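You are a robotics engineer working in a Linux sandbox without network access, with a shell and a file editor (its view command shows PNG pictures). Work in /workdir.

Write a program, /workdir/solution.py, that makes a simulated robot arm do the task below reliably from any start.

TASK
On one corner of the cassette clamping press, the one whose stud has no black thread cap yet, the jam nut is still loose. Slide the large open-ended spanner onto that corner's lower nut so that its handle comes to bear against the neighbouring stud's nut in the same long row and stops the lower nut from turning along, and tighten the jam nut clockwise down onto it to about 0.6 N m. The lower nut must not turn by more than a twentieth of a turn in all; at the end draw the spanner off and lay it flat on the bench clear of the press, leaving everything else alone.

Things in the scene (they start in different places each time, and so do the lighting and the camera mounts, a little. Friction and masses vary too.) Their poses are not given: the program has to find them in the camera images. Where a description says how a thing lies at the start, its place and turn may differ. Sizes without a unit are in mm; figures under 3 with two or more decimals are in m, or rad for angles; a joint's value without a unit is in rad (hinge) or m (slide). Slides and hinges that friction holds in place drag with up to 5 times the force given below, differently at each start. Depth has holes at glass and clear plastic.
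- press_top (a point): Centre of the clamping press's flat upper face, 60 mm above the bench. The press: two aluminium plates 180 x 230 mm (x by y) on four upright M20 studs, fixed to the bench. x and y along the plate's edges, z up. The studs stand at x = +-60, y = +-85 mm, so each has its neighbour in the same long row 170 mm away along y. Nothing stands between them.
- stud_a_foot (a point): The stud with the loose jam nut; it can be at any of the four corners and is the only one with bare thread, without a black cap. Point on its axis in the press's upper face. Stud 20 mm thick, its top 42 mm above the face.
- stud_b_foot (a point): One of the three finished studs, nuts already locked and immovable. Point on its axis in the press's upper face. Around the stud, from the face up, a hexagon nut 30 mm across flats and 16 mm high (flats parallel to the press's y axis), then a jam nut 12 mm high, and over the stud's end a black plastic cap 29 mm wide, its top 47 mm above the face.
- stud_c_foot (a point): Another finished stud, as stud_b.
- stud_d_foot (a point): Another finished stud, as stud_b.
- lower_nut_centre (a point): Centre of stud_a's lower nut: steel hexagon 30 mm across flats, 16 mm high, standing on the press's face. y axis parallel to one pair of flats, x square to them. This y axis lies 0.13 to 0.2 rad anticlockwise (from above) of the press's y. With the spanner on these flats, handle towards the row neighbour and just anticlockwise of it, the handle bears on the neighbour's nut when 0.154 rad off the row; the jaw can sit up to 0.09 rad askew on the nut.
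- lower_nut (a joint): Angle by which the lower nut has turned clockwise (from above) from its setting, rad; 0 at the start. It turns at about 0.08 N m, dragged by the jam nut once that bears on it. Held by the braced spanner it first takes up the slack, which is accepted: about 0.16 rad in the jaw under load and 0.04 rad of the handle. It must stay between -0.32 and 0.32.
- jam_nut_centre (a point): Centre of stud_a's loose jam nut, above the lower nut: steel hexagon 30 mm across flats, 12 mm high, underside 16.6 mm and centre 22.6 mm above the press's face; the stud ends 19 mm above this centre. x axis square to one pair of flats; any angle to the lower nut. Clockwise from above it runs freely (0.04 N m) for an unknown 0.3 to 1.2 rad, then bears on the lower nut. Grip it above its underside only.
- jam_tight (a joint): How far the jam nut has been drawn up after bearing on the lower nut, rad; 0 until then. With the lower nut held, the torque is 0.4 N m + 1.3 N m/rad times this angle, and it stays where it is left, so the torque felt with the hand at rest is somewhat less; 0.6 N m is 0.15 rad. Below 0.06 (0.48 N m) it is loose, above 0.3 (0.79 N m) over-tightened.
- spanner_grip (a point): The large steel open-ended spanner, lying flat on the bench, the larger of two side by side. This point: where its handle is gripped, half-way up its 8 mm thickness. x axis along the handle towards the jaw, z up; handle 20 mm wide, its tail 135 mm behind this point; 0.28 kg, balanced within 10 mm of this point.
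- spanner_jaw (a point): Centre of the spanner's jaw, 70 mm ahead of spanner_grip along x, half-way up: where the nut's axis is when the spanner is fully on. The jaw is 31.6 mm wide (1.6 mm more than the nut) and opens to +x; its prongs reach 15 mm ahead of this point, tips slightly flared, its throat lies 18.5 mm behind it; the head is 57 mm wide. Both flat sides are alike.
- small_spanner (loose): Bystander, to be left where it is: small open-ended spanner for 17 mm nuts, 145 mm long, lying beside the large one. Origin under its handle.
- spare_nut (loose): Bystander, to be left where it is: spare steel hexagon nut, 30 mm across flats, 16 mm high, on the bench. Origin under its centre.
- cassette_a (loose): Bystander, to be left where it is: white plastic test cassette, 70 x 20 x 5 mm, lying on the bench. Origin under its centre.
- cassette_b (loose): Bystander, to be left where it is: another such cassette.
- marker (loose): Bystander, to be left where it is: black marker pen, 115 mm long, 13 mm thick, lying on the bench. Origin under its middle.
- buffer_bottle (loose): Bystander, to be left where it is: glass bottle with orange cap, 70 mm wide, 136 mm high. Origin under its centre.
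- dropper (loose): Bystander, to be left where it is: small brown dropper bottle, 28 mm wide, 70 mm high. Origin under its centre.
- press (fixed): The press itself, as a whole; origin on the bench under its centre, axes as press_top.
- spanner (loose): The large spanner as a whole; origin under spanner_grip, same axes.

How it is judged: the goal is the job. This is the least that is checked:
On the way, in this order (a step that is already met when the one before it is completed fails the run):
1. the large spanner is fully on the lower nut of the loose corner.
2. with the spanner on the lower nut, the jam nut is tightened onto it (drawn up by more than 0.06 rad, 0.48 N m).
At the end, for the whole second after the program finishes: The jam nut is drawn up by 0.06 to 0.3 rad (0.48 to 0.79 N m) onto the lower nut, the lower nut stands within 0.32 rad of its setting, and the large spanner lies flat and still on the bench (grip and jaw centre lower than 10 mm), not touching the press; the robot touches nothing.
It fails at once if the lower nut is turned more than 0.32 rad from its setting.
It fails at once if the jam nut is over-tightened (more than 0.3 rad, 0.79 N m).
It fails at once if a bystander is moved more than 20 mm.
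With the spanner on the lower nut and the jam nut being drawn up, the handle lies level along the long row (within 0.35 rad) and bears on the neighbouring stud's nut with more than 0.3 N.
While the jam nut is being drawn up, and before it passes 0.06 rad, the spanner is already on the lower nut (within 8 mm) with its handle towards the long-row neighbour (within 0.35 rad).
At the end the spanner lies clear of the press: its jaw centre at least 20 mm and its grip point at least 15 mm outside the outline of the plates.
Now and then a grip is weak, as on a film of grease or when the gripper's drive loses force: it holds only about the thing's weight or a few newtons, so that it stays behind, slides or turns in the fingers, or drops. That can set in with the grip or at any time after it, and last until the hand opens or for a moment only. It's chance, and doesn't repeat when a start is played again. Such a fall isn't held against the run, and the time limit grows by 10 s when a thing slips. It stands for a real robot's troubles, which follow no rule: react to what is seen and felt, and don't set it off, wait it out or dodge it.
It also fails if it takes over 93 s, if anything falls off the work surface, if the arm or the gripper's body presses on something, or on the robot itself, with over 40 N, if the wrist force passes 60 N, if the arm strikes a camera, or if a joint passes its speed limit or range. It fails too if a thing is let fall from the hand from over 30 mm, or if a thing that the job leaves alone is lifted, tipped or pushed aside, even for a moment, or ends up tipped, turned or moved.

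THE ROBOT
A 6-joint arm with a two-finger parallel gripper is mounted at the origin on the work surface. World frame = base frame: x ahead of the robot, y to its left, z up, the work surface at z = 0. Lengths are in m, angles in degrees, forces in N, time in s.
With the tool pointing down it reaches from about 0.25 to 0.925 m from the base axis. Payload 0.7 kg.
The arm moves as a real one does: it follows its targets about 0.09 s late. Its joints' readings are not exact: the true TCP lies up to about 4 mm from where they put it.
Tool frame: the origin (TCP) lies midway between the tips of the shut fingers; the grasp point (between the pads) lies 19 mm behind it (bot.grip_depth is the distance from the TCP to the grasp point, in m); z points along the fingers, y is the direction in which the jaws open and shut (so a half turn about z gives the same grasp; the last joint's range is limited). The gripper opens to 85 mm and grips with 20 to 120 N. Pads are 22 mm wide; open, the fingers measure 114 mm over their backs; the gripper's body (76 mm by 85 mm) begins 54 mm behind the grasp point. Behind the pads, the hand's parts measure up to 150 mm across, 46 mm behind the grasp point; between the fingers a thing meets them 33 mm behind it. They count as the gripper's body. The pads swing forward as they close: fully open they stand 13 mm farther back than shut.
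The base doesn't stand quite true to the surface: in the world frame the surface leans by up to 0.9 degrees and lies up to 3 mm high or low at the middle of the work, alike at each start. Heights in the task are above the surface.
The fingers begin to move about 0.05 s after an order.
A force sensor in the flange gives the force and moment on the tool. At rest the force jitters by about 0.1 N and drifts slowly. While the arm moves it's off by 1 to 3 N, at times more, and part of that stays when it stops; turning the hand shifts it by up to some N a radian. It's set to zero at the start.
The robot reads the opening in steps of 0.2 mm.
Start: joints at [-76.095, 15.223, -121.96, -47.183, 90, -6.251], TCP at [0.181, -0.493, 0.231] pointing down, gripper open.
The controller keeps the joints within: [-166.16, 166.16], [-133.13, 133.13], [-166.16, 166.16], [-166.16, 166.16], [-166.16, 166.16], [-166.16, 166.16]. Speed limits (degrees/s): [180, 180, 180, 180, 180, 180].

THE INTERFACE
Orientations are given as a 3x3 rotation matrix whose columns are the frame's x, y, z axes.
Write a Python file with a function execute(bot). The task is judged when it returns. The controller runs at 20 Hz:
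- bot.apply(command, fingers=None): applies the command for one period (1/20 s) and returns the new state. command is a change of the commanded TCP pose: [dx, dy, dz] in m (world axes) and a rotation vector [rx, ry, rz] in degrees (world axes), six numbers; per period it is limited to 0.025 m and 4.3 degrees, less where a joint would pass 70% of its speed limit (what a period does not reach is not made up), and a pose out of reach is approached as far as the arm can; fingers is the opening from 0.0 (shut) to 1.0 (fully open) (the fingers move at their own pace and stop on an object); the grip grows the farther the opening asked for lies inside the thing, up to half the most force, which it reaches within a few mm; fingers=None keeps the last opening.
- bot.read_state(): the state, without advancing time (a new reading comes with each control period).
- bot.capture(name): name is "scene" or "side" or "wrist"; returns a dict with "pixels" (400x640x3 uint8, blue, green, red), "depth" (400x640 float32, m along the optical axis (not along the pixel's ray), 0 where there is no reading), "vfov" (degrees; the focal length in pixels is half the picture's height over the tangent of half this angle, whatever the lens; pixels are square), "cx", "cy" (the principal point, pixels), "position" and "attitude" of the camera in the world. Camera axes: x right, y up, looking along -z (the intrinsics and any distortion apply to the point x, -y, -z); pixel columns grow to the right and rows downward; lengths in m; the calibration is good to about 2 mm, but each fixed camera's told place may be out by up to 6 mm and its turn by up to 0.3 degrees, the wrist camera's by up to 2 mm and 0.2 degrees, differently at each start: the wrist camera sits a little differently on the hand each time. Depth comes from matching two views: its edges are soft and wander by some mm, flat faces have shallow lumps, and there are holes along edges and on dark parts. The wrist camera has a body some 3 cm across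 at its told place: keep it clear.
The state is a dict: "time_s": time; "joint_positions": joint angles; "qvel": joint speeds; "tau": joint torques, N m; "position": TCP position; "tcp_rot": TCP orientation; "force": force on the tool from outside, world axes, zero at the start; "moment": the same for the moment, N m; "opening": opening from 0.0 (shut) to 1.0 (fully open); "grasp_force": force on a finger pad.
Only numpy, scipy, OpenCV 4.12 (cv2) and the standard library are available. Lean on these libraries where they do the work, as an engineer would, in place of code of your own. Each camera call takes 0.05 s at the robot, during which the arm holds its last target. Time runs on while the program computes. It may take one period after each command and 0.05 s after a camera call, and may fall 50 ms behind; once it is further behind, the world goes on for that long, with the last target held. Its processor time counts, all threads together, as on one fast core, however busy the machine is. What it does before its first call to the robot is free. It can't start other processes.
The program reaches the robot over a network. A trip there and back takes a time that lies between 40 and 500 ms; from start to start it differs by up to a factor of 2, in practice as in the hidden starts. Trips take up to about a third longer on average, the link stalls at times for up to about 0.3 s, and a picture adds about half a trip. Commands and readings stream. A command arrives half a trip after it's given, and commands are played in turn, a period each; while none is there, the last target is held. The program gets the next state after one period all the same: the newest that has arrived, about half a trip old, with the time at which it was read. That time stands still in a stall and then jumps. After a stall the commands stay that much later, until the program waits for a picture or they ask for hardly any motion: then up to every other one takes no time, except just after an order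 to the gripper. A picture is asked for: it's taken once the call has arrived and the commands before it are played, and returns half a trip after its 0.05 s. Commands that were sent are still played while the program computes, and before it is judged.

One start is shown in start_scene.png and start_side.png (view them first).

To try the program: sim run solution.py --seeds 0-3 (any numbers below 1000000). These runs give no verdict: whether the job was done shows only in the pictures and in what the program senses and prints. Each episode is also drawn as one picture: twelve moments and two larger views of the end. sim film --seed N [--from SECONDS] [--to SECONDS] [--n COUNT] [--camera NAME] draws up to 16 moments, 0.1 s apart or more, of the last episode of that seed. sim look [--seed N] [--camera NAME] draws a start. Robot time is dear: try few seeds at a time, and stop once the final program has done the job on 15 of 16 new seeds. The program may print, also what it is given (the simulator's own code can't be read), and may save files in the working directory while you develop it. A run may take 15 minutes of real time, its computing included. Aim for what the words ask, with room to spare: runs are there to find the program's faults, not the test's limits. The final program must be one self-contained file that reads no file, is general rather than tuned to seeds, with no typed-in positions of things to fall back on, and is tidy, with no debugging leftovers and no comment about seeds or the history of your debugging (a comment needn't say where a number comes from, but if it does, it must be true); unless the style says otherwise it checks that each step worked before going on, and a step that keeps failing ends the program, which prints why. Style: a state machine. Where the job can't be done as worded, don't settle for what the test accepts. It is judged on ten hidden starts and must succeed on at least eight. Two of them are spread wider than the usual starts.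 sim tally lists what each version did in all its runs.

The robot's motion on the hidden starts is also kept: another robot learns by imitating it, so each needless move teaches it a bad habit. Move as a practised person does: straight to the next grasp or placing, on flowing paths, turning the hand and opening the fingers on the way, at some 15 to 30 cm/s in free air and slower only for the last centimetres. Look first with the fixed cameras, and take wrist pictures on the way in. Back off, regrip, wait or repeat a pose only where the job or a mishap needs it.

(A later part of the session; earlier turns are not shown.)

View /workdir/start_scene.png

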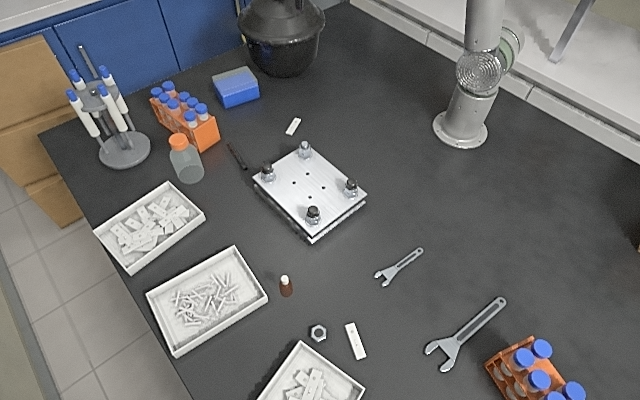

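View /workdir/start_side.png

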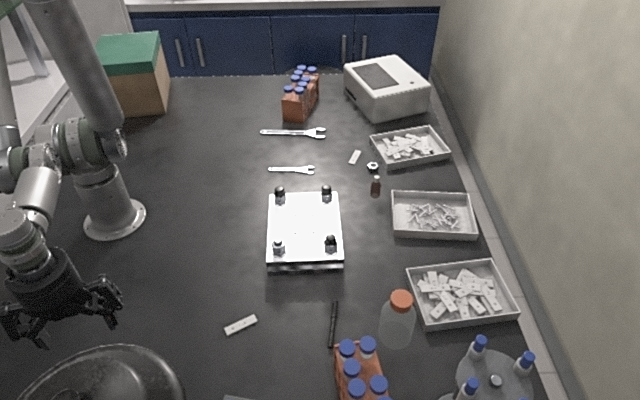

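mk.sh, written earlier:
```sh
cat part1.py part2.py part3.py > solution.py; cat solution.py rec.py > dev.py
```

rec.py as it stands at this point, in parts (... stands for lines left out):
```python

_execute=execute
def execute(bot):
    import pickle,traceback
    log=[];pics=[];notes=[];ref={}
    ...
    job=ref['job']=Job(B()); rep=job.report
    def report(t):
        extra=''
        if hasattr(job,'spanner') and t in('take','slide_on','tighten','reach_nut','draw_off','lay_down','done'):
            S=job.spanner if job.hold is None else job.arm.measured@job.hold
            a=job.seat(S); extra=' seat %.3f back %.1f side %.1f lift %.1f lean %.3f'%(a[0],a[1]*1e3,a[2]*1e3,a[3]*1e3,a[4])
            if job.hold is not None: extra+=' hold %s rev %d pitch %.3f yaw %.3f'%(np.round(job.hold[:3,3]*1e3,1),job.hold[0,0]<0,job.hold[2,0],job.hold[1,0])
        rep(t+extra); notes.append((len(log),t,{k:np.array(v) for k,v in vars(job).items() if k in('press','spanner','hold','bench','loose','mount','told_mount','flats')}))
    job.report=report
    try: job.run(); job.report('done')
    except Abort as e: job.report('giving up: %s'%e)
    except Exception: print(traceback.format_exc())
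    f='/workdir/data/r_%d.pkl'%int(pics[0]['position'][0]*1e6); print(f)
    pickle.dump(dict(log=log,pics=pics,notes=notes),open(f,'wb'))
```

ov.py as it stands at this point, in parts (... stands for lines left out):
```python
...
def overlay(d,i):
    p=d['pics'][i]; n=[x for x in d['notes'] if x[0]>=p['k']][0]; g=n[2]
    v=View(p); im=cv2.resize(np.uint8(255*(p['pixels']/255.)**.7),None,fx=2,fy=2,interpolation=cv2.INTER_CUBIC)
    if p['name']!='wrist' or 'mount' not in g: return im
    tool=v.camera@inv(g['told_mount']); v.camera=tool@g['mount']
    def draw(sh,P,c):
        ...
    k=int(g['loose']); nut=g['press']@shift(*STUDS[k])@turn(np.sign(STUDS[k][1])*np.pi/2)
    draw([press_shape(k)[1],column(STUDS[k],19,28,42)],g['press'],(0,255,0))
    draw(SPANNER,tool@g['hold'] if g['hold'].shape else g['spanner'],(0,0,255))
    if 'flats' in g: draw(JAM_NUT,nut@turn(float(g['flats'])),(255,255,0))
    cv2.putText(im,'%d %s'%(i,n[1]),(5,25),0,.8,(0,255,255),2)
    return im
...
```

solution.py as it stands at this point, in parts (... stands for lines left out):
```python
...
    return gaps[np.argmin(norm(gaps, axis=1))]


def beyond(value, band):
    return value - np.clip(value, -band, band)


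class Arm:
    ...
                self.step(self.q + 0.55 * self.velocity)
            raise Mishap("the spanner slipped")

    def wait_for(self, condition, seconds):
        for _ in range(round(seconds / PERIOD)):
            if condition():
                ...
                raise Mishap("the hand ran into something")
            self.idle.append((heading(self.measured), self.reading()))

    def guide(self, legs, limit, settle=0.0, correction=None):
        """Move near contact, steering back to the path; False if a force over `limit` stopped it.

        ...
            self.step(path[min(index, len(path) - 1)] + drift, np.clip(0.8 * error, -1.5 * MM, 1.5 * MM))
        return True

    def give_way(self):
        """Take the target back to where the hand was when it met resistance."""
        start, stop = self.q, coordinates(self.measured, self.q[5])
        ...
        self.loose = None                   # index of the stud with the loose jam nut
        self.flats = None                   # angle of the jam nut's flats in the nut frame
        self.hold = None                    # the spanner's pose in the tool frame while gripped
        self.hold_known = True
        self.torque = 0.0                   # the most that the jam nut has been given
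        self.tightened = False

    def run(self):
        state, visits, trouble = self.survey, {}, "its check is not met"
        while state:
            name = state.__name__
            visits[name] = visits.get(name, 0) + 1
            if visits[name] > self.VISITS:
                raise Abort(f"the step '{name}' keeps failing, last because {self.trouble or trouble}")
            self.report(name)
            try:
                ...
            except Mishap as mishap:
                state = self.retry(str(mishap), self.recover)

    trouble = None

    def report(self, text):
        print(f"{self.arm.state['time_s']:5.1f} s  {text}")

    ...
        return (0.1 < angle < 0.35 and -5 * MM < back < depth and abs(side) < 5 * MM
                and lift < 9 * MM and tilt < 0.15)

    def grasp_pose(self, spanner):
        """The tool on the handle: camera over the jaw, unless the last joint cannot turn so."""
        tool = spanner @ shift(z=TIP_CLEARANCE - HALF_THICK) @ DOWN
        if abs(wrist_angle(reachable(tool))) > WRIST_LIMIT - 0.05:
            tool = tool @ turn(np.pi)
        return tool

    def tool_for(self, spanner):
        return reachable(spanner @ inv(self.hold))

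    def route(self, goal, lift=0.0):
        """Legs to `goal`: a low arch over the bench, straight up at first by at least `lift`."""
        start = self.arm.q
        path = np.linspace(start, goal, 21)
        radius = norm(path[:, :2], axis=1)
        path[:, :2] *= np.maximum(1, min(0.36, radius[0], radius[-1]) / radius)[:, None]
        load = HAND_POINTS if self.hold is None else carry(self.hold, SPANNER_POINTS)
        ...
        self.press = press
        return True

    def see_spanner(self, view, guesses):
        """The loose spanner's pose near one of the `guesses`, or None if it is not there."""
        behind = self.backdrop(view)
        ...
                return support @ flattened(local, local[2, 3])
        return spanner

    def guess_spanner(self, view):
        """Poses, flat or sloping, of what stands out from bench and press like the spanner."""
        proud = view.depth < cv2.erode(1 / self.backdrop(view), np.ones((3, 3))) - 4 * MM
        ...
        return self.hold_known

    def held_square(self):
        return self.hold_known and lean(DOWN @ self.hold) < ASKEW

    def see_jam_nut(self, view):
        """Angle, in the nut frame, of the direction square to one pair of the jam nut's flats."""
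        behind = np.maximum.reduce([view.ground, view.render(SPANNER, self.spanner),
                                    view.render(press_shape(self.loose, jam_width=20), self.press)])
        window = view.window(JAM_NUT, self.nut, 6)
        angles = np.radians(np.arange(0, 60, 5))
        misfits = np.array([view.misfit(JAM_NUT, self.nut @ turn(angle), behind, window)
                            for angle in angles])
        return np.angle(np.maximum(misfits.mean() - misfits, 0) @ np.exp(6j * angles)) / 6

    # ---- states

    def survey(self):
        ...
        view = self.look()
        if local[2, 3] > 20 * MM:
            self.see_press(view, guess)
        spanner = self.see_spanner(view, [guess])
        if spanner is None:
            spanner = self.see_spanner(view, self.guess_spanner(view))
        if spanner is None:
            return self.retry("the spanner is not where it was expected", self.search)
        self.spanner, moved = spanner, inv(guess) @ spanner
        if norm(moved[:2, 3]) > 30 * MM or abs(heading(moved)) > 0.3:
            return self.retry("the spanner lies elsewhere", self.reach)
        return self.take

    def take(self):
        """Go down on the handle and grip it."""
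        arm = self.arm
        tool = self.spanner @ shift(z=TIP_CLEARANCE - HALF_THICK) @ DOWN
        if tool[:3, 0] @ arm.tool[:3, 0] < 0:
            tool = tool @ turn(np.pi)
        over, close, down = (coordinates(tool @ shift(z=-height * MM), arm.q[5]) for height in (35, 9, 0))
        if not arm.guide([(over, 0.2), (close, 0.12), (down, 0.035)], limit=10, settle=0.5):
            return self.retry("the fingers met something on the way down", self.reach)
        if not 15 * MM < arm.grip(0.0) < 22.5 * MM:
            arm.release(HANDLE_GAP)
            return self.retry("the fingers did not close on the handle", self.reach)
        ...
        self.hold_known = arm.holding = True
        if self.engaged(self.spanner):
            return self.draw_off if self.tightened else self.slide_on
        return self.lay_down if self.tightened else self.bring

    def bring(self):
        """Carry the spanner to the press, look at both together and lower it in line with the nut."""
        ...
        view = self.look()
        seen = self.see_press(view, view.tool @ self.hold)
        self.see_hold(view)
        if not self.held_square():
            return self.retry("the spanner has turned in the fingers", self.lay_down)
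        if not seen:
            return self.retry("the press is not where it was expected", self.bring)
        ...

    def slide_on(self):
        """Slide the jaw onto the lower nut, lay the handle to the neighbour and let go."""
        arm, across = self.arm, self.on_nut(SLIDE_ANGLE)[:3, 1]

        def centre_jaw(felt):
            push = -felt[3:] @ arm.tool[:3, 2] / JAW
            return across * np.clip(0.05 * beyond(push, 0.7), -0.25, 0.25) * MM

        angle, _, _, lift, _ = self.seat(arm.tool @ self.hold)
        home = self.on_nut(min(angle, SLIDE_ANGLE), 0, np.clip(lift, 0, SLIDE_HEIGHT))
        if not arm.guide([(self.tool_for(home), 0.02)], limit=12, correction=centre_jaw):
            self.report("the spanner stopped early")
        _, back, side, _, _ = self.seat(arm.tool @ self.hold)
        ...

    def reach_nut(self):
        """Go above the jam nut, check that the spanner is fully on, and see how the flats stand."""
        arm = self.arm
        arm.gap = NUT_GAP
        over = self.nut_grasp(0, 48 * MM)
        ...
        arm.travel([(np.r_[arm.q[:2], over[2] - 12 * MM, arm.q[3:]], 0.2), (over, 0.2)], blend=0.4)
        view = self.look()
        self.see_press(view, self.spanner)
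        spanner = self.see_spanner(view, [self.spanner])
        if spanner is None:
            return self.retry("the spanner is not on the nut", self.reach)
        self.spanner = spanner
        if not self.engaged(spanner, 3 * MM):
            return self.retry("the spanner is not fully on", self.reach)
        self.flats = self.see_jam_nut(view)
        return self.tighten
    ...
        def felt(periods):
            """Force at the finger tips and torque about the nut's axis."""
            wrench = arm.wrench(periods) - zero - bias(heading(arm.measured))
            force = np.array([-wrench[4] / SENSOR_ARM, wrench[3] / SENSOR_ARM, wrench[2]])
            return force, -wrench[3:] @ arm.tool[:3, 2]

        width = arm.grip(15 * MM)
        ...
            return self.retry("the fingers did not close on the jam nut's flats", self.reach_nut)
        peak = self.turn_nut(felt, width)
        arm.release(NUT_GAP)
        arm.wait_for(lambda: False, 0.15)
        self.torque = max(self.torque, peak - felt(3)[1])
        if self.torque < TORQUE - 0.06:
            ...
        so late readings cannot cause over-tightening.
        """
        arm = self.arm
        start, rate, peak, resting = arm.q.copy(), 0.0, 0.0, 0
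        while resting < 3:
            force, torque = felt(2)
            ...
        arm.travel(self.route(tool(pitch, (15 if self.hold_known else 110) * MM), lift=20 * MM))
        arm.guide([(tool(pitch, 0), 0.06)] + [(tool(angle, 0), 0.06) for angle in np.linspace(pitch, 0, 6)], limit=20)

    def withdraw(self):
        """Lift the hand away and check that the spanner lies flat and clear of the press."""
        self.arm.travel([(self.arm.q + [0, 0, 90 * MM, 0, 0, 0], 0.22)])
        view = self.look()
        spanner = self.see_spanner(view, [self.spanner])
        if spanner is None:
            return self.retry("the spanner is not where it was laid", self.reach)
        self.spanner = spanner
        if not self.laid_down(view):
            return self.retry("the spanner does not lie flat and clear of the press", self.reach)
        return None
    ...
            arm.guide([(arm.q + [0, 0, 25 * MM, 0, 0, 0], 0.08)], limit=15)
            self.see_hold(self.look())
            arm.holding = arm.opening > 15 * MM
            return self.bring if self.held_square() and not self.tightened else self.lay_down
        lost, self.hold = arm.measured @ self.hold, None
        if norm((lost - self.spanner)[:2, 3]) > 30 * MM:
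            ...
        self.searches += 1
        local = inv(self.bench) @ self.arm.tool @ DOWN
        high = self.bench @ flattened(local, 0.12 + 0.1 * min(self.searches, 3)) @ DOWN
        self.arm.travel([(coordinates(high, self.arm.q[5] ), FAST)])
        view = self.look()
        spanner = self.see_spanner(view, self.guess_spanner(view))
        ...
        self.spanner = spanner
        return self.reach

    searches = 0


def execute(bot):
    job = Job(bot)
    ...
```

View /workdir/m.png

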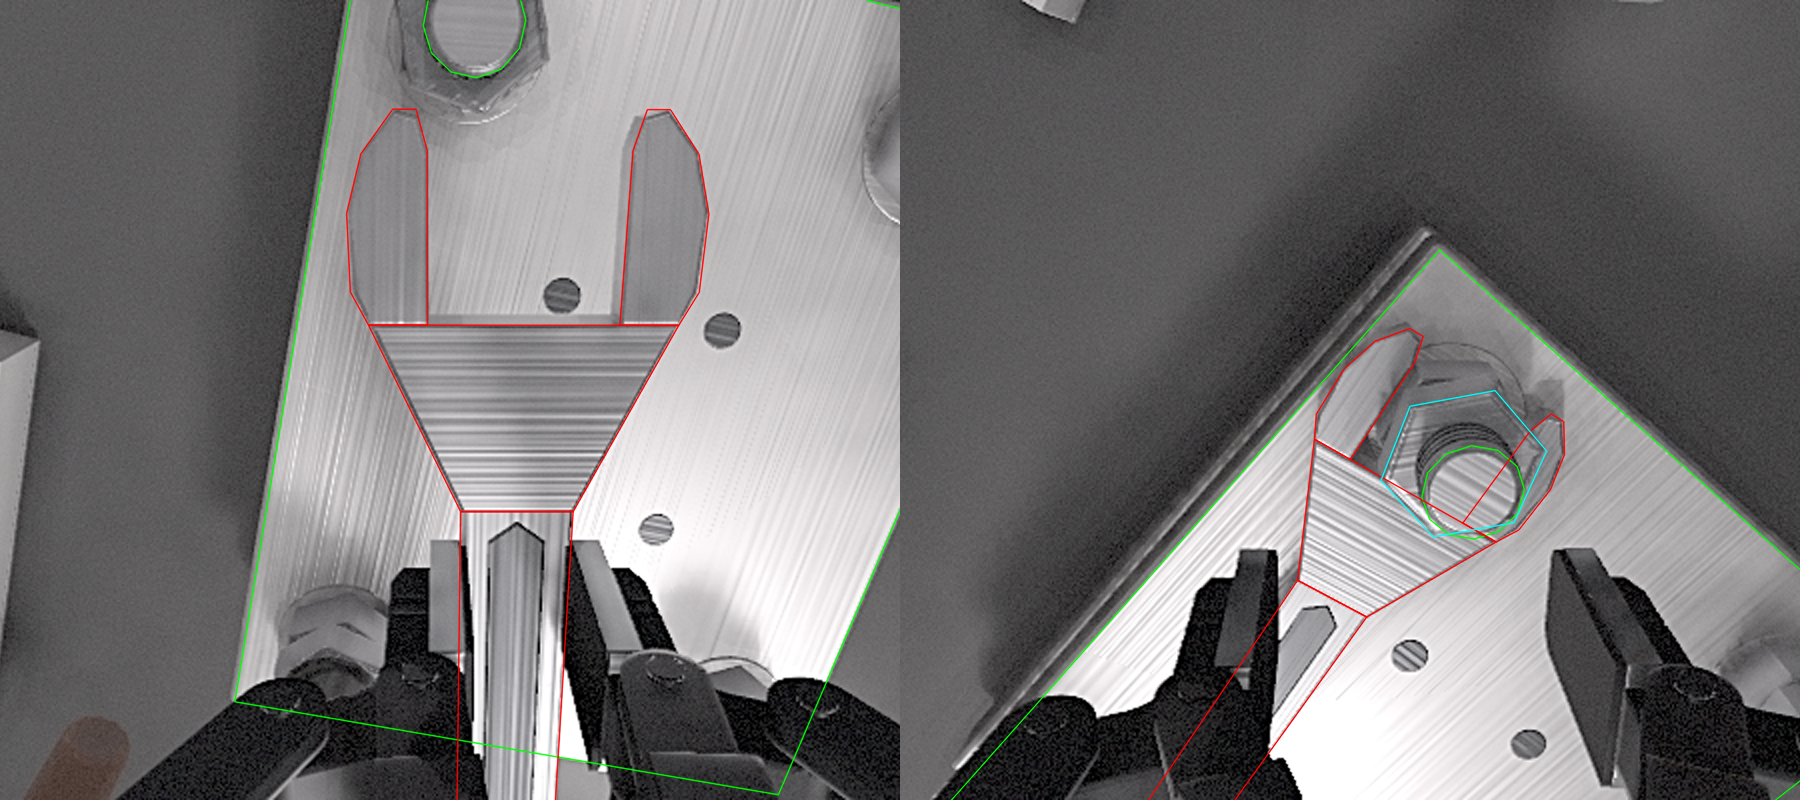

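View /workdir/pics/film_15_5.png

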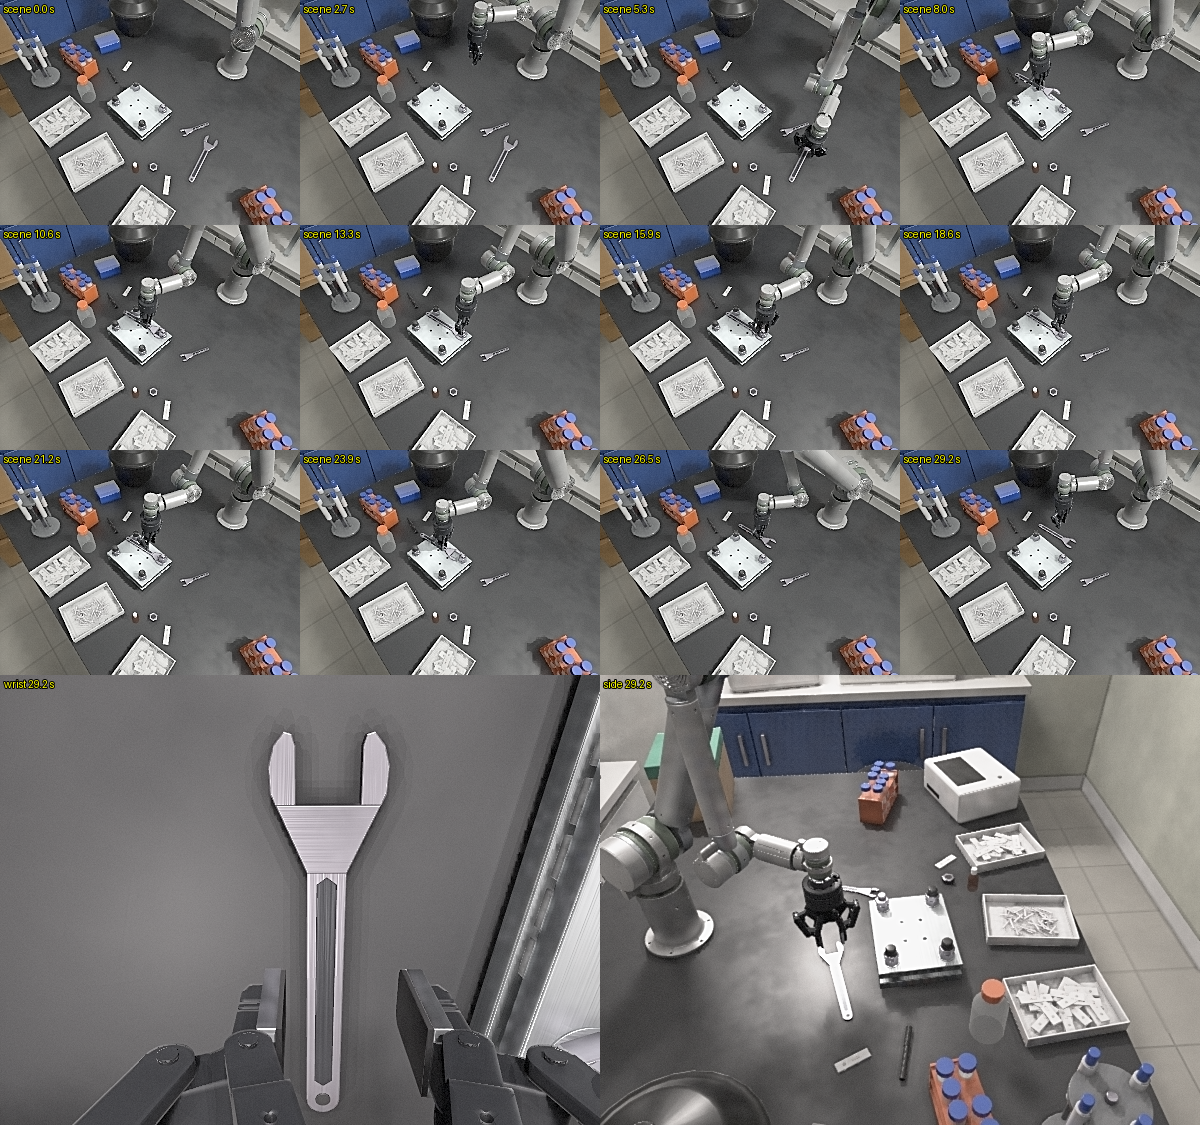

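```bash
cd /workdir; python3 - <<'E'
s=open('part3.py').read()
def rep(a,b):
    global s
    assert s.count(a)==1,(s.count(a),a); s=s.replace(a,b)
def between(a,b,new):
    global s
    i=s.index(a); j=s.index(b,i); s=s[:i]+new+s[j:]
rep('''def beyond(value, band):
    return value - np.clip(value, -band, band)
''','''def tip_force(wrench):
    """The force at the finger tips; its level part is read from the moments, which are quieter."""
    return np.array([-wrench[4] / SENSOR_ARM, wrench[3] / SENSOR_ARM, wrench[2]])


def yielding(force, band):
    """How far to give way in one period to the part of a force that exceeds `band`."""
    return np.clip(0.03 * (force - np.clip(force, -band, band)), -0.3, 0.3) * MM
''')
between('    def guide(','    def give_way','''    def guide(self, legs, limit, settle=0.0, give=None, zero=None):
        """Move near contact, steering back to the path; False if a force over `limit` stopped it.

        At the end the arm gets up to `settle` seconds to arrive. Along the direction `give`
        the path yields to what is felt. Forces count from `zero`, by default the present reading.
        """
        path = np.vstack([self.q, self.plan(legs, 0.35)])
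        self.recent = self.recent[-3:]
        zero, drift = self.wrench(3) if zero is None else zero, np.zeros(6)
        for index in range(1, len(path) + round(settle / PERIOD)):
            felt = self.wrench(2) - zero
            if norm(felt[:3]) > limit:
                self.give_way()
                return False
            if give is not None:
                drift[:3] += give * yielding(tip_force(felt) @ give, 1.0)
            if norm(self.velocity[3:]) > 0.01:
                zero = self.wrench(4)           # turning the hand shifts the sensor's zero
            position = self.state["position"] - drift[:3]
            remaining = path[-1, :3] - position
            if index >= len(path) and norm(remaining) < 0.8 * MM:
                break
            error = off_path(position, path[:, :3]) if index < len(path) + 2 else remaining
            self.step(path[min(index, len(path) - 1)] + drift, np.clip(0.45 * error, -MM, MM))
        return True

''')
rep('''    def wait_for(''','''    def wait(self, seconds):
        self.wait_for(lambda: False, seconds)

    def wait_for(''')
rep("arm.wait_for(lambda: False, 0.15)","arm.wait(0.15)")
rep('''        self.hold_known = True
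        self.torque''','''        self.hold_known = True
        self.grip_offset = 0.0              # where along the handle the fingers have room
        self.unloaded = None                # the wrench felt just before gripping the handle
        self.searches = 0
        self.trouble = None                 # the latest thing that went wrong
        self.torque''')
rep('''state, visits, trouble = self.survey, {}, "its check is not met"''','state, visits = self.survey, {}')
rep("{self.trouble or trouble}","{self.trouble}")
rep("    trouble = None\n\n","")
rep("\n    searches = 0\n","")
between('    def grasp_pose','    def tool_for','''    def grasp_pose(self, spanner):
        """The tool on the handle, the way round that takes the least turning from here on.

        Camera over the jaw is preferred, since it then sees the jaw while the spanner is held.
        """
        def turning(spin):
            grasp = wrist_angle(reachable(spanner @ spin))
            at_nut = wrist_angle(reachable(self.on_nut(SLIDE_ANGLE) @ spin))
            now = abs(grasp - wrist_angle(self.arm.q))
            total = now if self.tightened else 0.5 * now + abs(at_nut - grasp)
            return total + 0.8 * (spin[0, 0] < 0) + 100 * (abs(grasp) > WRIST_LIMIT - 0.05)

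        return spanner @ shift(z=TIP_CLEARANCE - HALF_THICK) @ min(DOWN, turn(np.pi) @ DOWN, key=turning)

''')
rep('''        return self.hold_known and lean(DOWN @ self.hold) < ASKEW
''','''        return self.hold_known and lean(DOWN @ self.hold) < ASKEW

    def held_for_sliding(self):
        """Whether the spanner is held square and the fingers will clear both studs."""
        return self.held_square() and -22 * MM < inv(self.hold)[0, 3] < 15 * MM

    def room_for_fingers(self, view):
        """The place along the handle, nearest its grip point, with nothing beside it."""
        x, y, z = view.points(self.spanner, 2).T
        beside = x[(abs(y) > 14 * MM) & (abs(y) < 30 * MM) & (z > -1 * MM) & (z < 60 * MM)]
        offsets = np.arange(0, -80, -10) * MM
        return min(offsets, key=lambda offset: max(np.sum(abs(beside - offset) < 13 * MM), 8))
''')
rep('''        spanner = self.see_spanner(view, [guess])
        if spanner is None:
            spanner = self.see_spanner(view, self.guess_spanner(view))
        if spanner is None:
            return self.retry("the spanner is not where it was expected", self.search)
        self.spanner, moved = spanner, inv(guess) @ spanner
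        if norm(moved[:2, 3]) > 30 * MM or abs(heading(moved)) > 0.3:
            return self.retry("the spanner lies elsewhere", self.reach)
        return self.take
''','''        if not self.see_spanner(view):
            return self.retry("the spanner is not where it was expected", self.search)
        moved = inv(guess) @ self.spanner
        if (norm(moved[:2, 3]) > 30 * MM or abs(heading(moved)) > 0.3
                or abs(wrist_angle(goal) - heading(moved)) > WRIST_LIMIT):
            return self.retry("the spanner lies elsewhere", self.reach)
        self.grip_offset = self.room_for_fingers(view)
        return self.take
''')
between('    def see_spanner','    def guess_spanner','''    def see_spanner(self, view):
        """Update the loose spanner's pose, trying first where it should be; False if not seen."""
        behind = self.backdrop(view)

        def match(guess):
            pose = view.fit(SPANNER, guess, behind, [20 * MM, 20 * MM, 10 * MM, 0.1, 0.1, 0.2])
            return view.agreement(SPANNER, pose, behind), pose

        matches = [match(self.spanner)]
        if matches[0][0] < 0.95:
            matches += [match(guess) for guess in self.guess_spanner(view)]
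        score, spanner = max(matches, key=lambda item: item[0])
        if score < 0.88:
            return False
        for support in (view.bench, self.press):
            local = inv(support) @ spanner
            if lean(local) < 0.05 and abs(local[2, 3] - HALF_THICK) < 2 * MM:
                spanner = support @ flattened(local, local[2, 3])
        self.spanner = spanner
        return True

''')
rep("tool = self.spanner @ shift(z=TIP_CLEARANCE - HALF_THICK) @ DOWN\n        if tool[:3, 0]","tool = self.spanner @ shift(self.grip_offset, 0, TIP_CLEARANCE - HALF_THICK) @ DOWN\n        if tool[:3, 0]")
rep("        if not 15 * MM < arm.grip(0.0)","        self.unloaded = arm.wrench(3)\n        if not 15 * MM < arm.grip(0.0)")
rep("        return self.lay_down if self.tightened else self.bring\n","        return self.bring if self.held_for_sliding() and not self.tightened else self.lay_down\n")
rep('''        if not self.held_square():
            return self.retry("the spanner has turned in the fingers"''','''        if not self.held_for_sliding():
            return self.retry("the spanner has shifted in the fingers"''')
between('        arm, across = self.arm','        angle, _, _, lift','        arm = self.arm\n')
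rep('''        if not arm.guide([(self.tool_for(home), 0.02)], limit=12, correction=centre_jaw):''','''        if not arm.guide([(self.tool_for(home), 0.02)], limit=12, give=home[:3, 1]):''')
rep('''        spanner = self.see_spanner(view, [self.spanner])
        if spanner is None:
            return self.retry("the spanner is not on the nut", self.reach)
        self.spanner = spanner
        if not self.engaged(spanner, 3 * MM):
''','''        if not self.see_spanner(view) or not self.engaged(self.spanner, 3 * MM):
''')
rep('''            force = np.array([-wrench[4] / SENSOR_ARM, wrench[3] / SENSOR_ARM, wrench[2]])
            return force,''','''            return tip_force(wrench),''')
between('        start, rate, peak, resting','    def withdraw','''        start, rate, peak = arm.q.copy(), 0.0, 0.0

        def lead():
            return coordinates(arm.measured, arm.q[5])[5] - arm.q[5]

        while start[5] - arm.q[5] < LONGEST_TURN and wrist_angle(arm.q) < WRIST_LIMIT:
            force, torque = felt(2)
            peak = max(peak, torque)
            left = (TORQUE - max(torque, TORQUE_ONSET)) / TORQUE_SLOPE - lead()
            if (torque > TORQUE_ONSET and left < 0) or abs(arm.opening - width) > 2.5 * MM:
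                break
            top = 0.25 if max(peak, self.torque) > 0.3 else 0.65
            rate = min(rate + 0.15, top, max(left + 0.02, 0) / PERIOD)
            moved = np.clip(arm.q[:3] - start[:3] + yielding(force, 4.0), -5 * MM, 5 * MM)
            arm.step(np.r_[start[:3] + moved, start[3:5], arm.q[5] - rate * PERIOD])
        for _ in range(20):
            arm.step(arm.q)
            peak = max(peak, felt(2)[1])
            if lead() < 0.008:
                break
        return peak

    def draw_off(self):
        """Pull the spanner straight back off the nut, ease it off the neighbour, and check it."""
        arm = self.arm
        angle, back, _, _, _ = self.seat(self.spanner)
        free = self.spanner @ shift(back - STAND_OFF + 8 * MM, 0, 2 * MM)
        clear = self.on_nut(angle + 0.035, STAND_OFF + 2 * MM, 5 * MM)
        legs = [(self.tool_for(free), 0.04), (self.tool_for(clear), 0.05)]
        if not arm.guide(legs, limit=40, give=free[:3, 1], zero=self.unloaded):
            self.report("the spanner sticks")
        view = self.look()
        if not self.see_hold(view) or self.engaged(view.tool @ self.hold):
            arm.release(HANDLE_GAP)
            self.spanner, self.hold = view.tool @ self.hold, None
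            return self.retry("the spanner did not come along", self.reach)
        return self.lay_down

    def lay_down(self):
        """Lay the spanner flat on the nearest free part of the bench."""
        arm = self.arm
        turns = [change for change in sorted(np.radians(np.arange(-180, 181, 15)), key=abs)
                 if abs(wrist_angle(arm.q) - change) < WRIST_LIMIT - 0.5]
        place = self.bench @ self.map.free_place(inv(self.bench) @ arm.tool @ self.hold, turns[:13])
        self.spanner = self.press @ flattened(inv(self.press) @ place, HALF_THICK - PRESS_HEIGHT)
        if self.held_square():
            over, close, down = (self.tool_for(self.spanner @ shift(z=height * MM))
                                 for height in (40, 9, -0.5))
            arm.travel(self.route(over, lift=20 * MM) + [(close, 0.12), (down, 0.025)])
            arm.wait(0.1)
        else:
            self.lay_askew()
        arm.release(HANDLE_GAP)
        self.hold = None
        return self.withdraw if self.tightened else self.reach

    def lay_askew(self):
        """Set the low end of a tipped spanner on the bench and pivot it flat about that end."""
        tipped = DOWN @ self.hold
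        pitch = np.arcsin(-tipped[2, 0])
        low_end = shift((85 if pitch > 0 else -135) * MM)
        upright = (self.spanner @ turn(-heading(tipped)) @ DOWN)[:3, :3]

        def tool(angle, height=0.0):
            pivot = low_end @ twist([0, 0, 0, 0, angle, 0]) @ inv(low_end)
            held = self.spanner @ shift(z=height) @ pivot @ inv(self.hold)
            return reachable(rigid(upright, held[:3, 3]))

        self.arm.travel(self.route(tool(pitch, (15 if self.hold_known else 110) * MM), lift=20 * MM))
        self.arm.guide([(tool(angle), 0.05) for angle in np.linspace(pitch, 0, 6)], limit=20)

''')
rep('''        spanner = self.see_spanner(view, [self.spanner])
        if spanner is None:
            return self.retry("the spanner is not where it was laid", self.reach)
        self.spanner = spanner
        if not self.laid_down(view):
''','''        if not self.see_spanner(view) or not self.laid_down(view):
''')
rep("return self.bring if self.held_square() and not self.tightened else self.lay_down","return self.bring if self.held_for_sliding() and not self.tightened else self.lay_down")
between('        self.arm.travel([(coordinates(high','def execute','''        self.arm.travel([(coordinates(high, self.arm.q[5]), FAST)])
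        if not self.see_spanner(self.look()):
            return self.retry("the spanner is not to be seen", self.search)
        self.searches = 0
        return self.reach


''')
open('part3.py','w').write(s)
s=open('rec.py').read()
rep("hasattr(job,'spanner')","job.spanner is not None")
rep("    try: job.run(); job.report('done')\n","""    try:
        job.run(); job.report('done')
        if INSPECT:
            job.report('inspect'); a=job.arm
            g=reachable(job.nut@turn(heading(inv(job.nut)@a.tool))@shift(-.03,0,.052)@DOWN); g[5]=a.q[5]
            a.travel(job.route(g)); v=job.look(); job.see_press(v,job.spanner); f=job.see_jam_nut(v); job.report('jam %.3f -> %.3f'%(job.flats,f))
""")
s="INSPECT=True\n"+s
open('rec.py','w').write(s)
s=open('ov.py').read(); rep("'mount' not in g","not g['mount'].shape"); rep("if 'flats' in g:","if g['flats'].item() is not None:"); open('ov.py','w').write(s)
E
sh mk.sh; sim run dev.py --seeds 1-4
```

```text
seed 1: ran (27.5 s, 1.4 s of it while the program computed)
  peaks (forces smoothed over 0.04 s; joint_speed as a share of its limit): {'wrist_N': 17.07, 'joint_speed': 0.57}
  printed:
      0.0 s  survey
      0.0 s  reach
      4.6 s  take seat -1.867 back 32.6 side 342.4 lift -56.3 lean 0.004
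      6.3 s  bring
     10.0 s  slide_on seat 0.175 back 30.1 side -0.2 lift 4.1 lean 0.002 hold [ 0.3 -0.1 -1.8] rev 0 pitch -0.007 yaw -0.002
     12.7 s  reach_nut seat 0.157 back 0.0 side 0.0 lift -0.0 lean 0.000
     13.6 s  tighten seat 0.160 back -0.5 side 0.3 lift -0.5 lean 0.000
     17.1 s  the jam nut is tightened to 0.59 N m
     17.1 s  reach
     18.4 s  take seat 0.152 back -0.3 side -0.3 lift -0.2 lean 0.000
     20.1 s  draw_off seat 0.152 back -0.3 side -0.5 lift -0.2 lean 0.000 hold [ 0.3  0.  -1.7] rev 0 pitch 0.000 yaw -0.001
     21.4 s  lay_down seat 0.190 back 34.2 side 1.2 lift 5.0 lean 0.012 hold [ 0.1 -0.1 -1.7] rev 0 pitch -0.008 yaw -0.002
     23.7 s  withdraw
     24.7 s  done seat 0.184 back 42.7 side 153.3 lift -59.5 lean 0.001
     24.7 s  inspect
     26.0 s  jam 0.491 -> -0.187
    /workdir/data/r_864530.pkl
seed 2: ran (26.36 s, 1.38 s of it while the program computed)
  peaks (forces smoothed over 0.04 s; joint_speed as a share of its limit): {'wrist_N': 12.54, 'joint_speed': 0.62}
  printed:
      0.0 s  survey
      0.0 s  reach
      4.0 s  take seat -1.418 back -45.4 side -362.2 lift -57.7 lean 0.006
      5.6 s  bring
      9.0 s  slide_on seat 0.175 back 30.1 side -0.4 lift 3.5 lean 0.002 hold [-1.   0.1  1.1] rev 1 pitch -0.101 yaw -0.002
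     11.7 s  reach_nut seat 0.157 back -0.0 side 0.0 lift -0.0 lean 0.000
     12.7 s  tighten seat 0.158 back -1.6 side 0.7 lift -0.3 lean 0.000
     16.3 s  the jam nut is tightened to 0.61 N m
     16.3 s  reach
     17.5 s  take seat 0.154 back -0.8 side 0.1 lift -0.1 lean 0.000
     19.0 s  draw_off seat 0.154 back -0.8 side -0.0 lift -0.1 lean 0.000 hold [ 0.1  0.  -1.8] rev 1 pitch -0.001 yaw -0.000
     20.3 s  lay_down seat 0.187 back 36.2 side -0.8 lift 5.7 lean 0.007 hold [ 0.1  0.1 -1.9] rev 1 pitch -0.010 yaw -0.002
     22.5 s  withdraw
     23.4 s  done seat 0.190 back 69.5 side -109.9 lift -59.3 lean 0.000
     23.4 s  inspect
     24.9 s  jam -0.479 -> -0.213
    /workdir/data/r_880807.pkl
seed 3: ran (29.48 s, 1.48 s of it while the program computed)
  peaks (forces smoothed over 0.04 s; joint_speed as a share of its limit): {'wrist_N': 12.91, 'joint_speed': 0.45}
  printed:
      0.0 s  survey
      0.0 s  reach
      4.4 s  take seat -0.792 back 236.0 side -330.8 lift -58.5 lean 0.004
      5.9 s  bring
      9.3 s  slide_on seat 0.176 back 30.3 side 0.2 lift 3.3 lean 0.003 hold [ 0.2  0.1 -2.3] rev 1 pitch -0.006 yaw 0.001
     11.9 s  reach_nut seat 0.157 back -0.0 side 0.0 lift 0.0 lean 0.000
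     12.9 s  tighten seat 0.153 back -0.6 side -0.7 lift -0.3 lean 0.000
     18.4 s  the jam nut is tightened to 0.60 N m
     18.4 s  reach
     19.7 s  take seat 0.153 back -0.2 side -0.0 lift -0.3 lean 0.000
     21.2 s  draw_off seat 0.153 back -0.2 side 0.1 lift -0.3 lean 0.000 hold [ 0.1  0.  -2.1] rev 1 pitch -0.001 yaw -0.000
     22.5 s  lay_down seat 0.190 back 36.0 side 0.1 lift 5.9 lean 0.004 hold [ 0.1  0.  -2.2] rev 1 pitch -0.007 yaw 0.003
     25.2 s  withdraw
     26.2 s  done seat 0.192 back 72.2 side -233.7 lift -59.8 lean 0.001
     26.2 s  inspect
     28.0 s  jam -0.006 -> -0.200
    /workdir/data/r_880019.pkl
seed 4: ran (32.08 s, 1.68 s of it while the program computed)
  peaks (forces smoothed over 0.04 s; joint_speed as a share of its limit): {'wrist_N': 11.62, 'joint_speed': 0.5}
  printed:
      0.0 s  survey
      0.0 s  reach
      4.3 s  take seat 1.103 back -80.7 side -176.1 lift -65.5 lean 0.004
      6.2 s  bring
      9.4 s  slide_on seat 0.175 back 30.2 side -0.1 lift 4.1 lean 0.002 hold [ 0.1 -0.1 -2.2] rev 0 pitch -0.007 yaw 0.001
     12.1 s  reach_nut seat 0.157 back 0.0 side -0.0 lift 0.0 lean 0.000
     13.1 s  tighten seat 0.156 back -0.5 side 0.1 lift -0.5 lean 0.000
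     17.9 s  the jam nut is tightened to 0.60 N m
     17.9 s  reach
     19.1 s  take seat 0.154 back -0.3 side -0.1 lift -0.2 lean 0.000
     21.0 s  draw_off seat 0.154 back -0.3 side -0.2 lift -0.2 lean 0.000 hold [ 0.2  0.  -2.1] rev 0 pitch 0.001 yaw -0.001
     22.5 s  the spanner did not come along
     22.5 s  reach
     23.2 s  take seat 0.151 back -0.2 side -0.1 lift -0.2 lean 0.000
     24.7 s  draw_off seat 0.151 back -0.2 side -0.3 lift -0.2 lean 0.000 hold [ 0.1  0.  -1.7] rev 0 pitch 0.001 yaw 0.000
     26.0 s  lay_down seat 0.184 back 35.6 side -0.5 lift 5.8 lean 0.009 hold [ 0.2 -0.2 -1.9] rev 0 pitch -0.007 yaw 0.001
     28.4 s  withdraw
     29.4 s  done seat 0.187 back 44.0 side 144.8 lift -59.8 lean 0.001
     29.4 s  inspect
     30.6 s  jam 0.227 -> -0.167
    /workdir/data/r_877593.pkl
seed 1 drawn, picture: /workdir/pics/film_19_1.png
seed 2 drawn, picture: /workdir/pics/film_19_2.png
seed 3 drawn, picture: /workdir/pics/film_19_3.png
seed 4 drawn, picture: /workdir/pics/film_19_4.png
4 run
```

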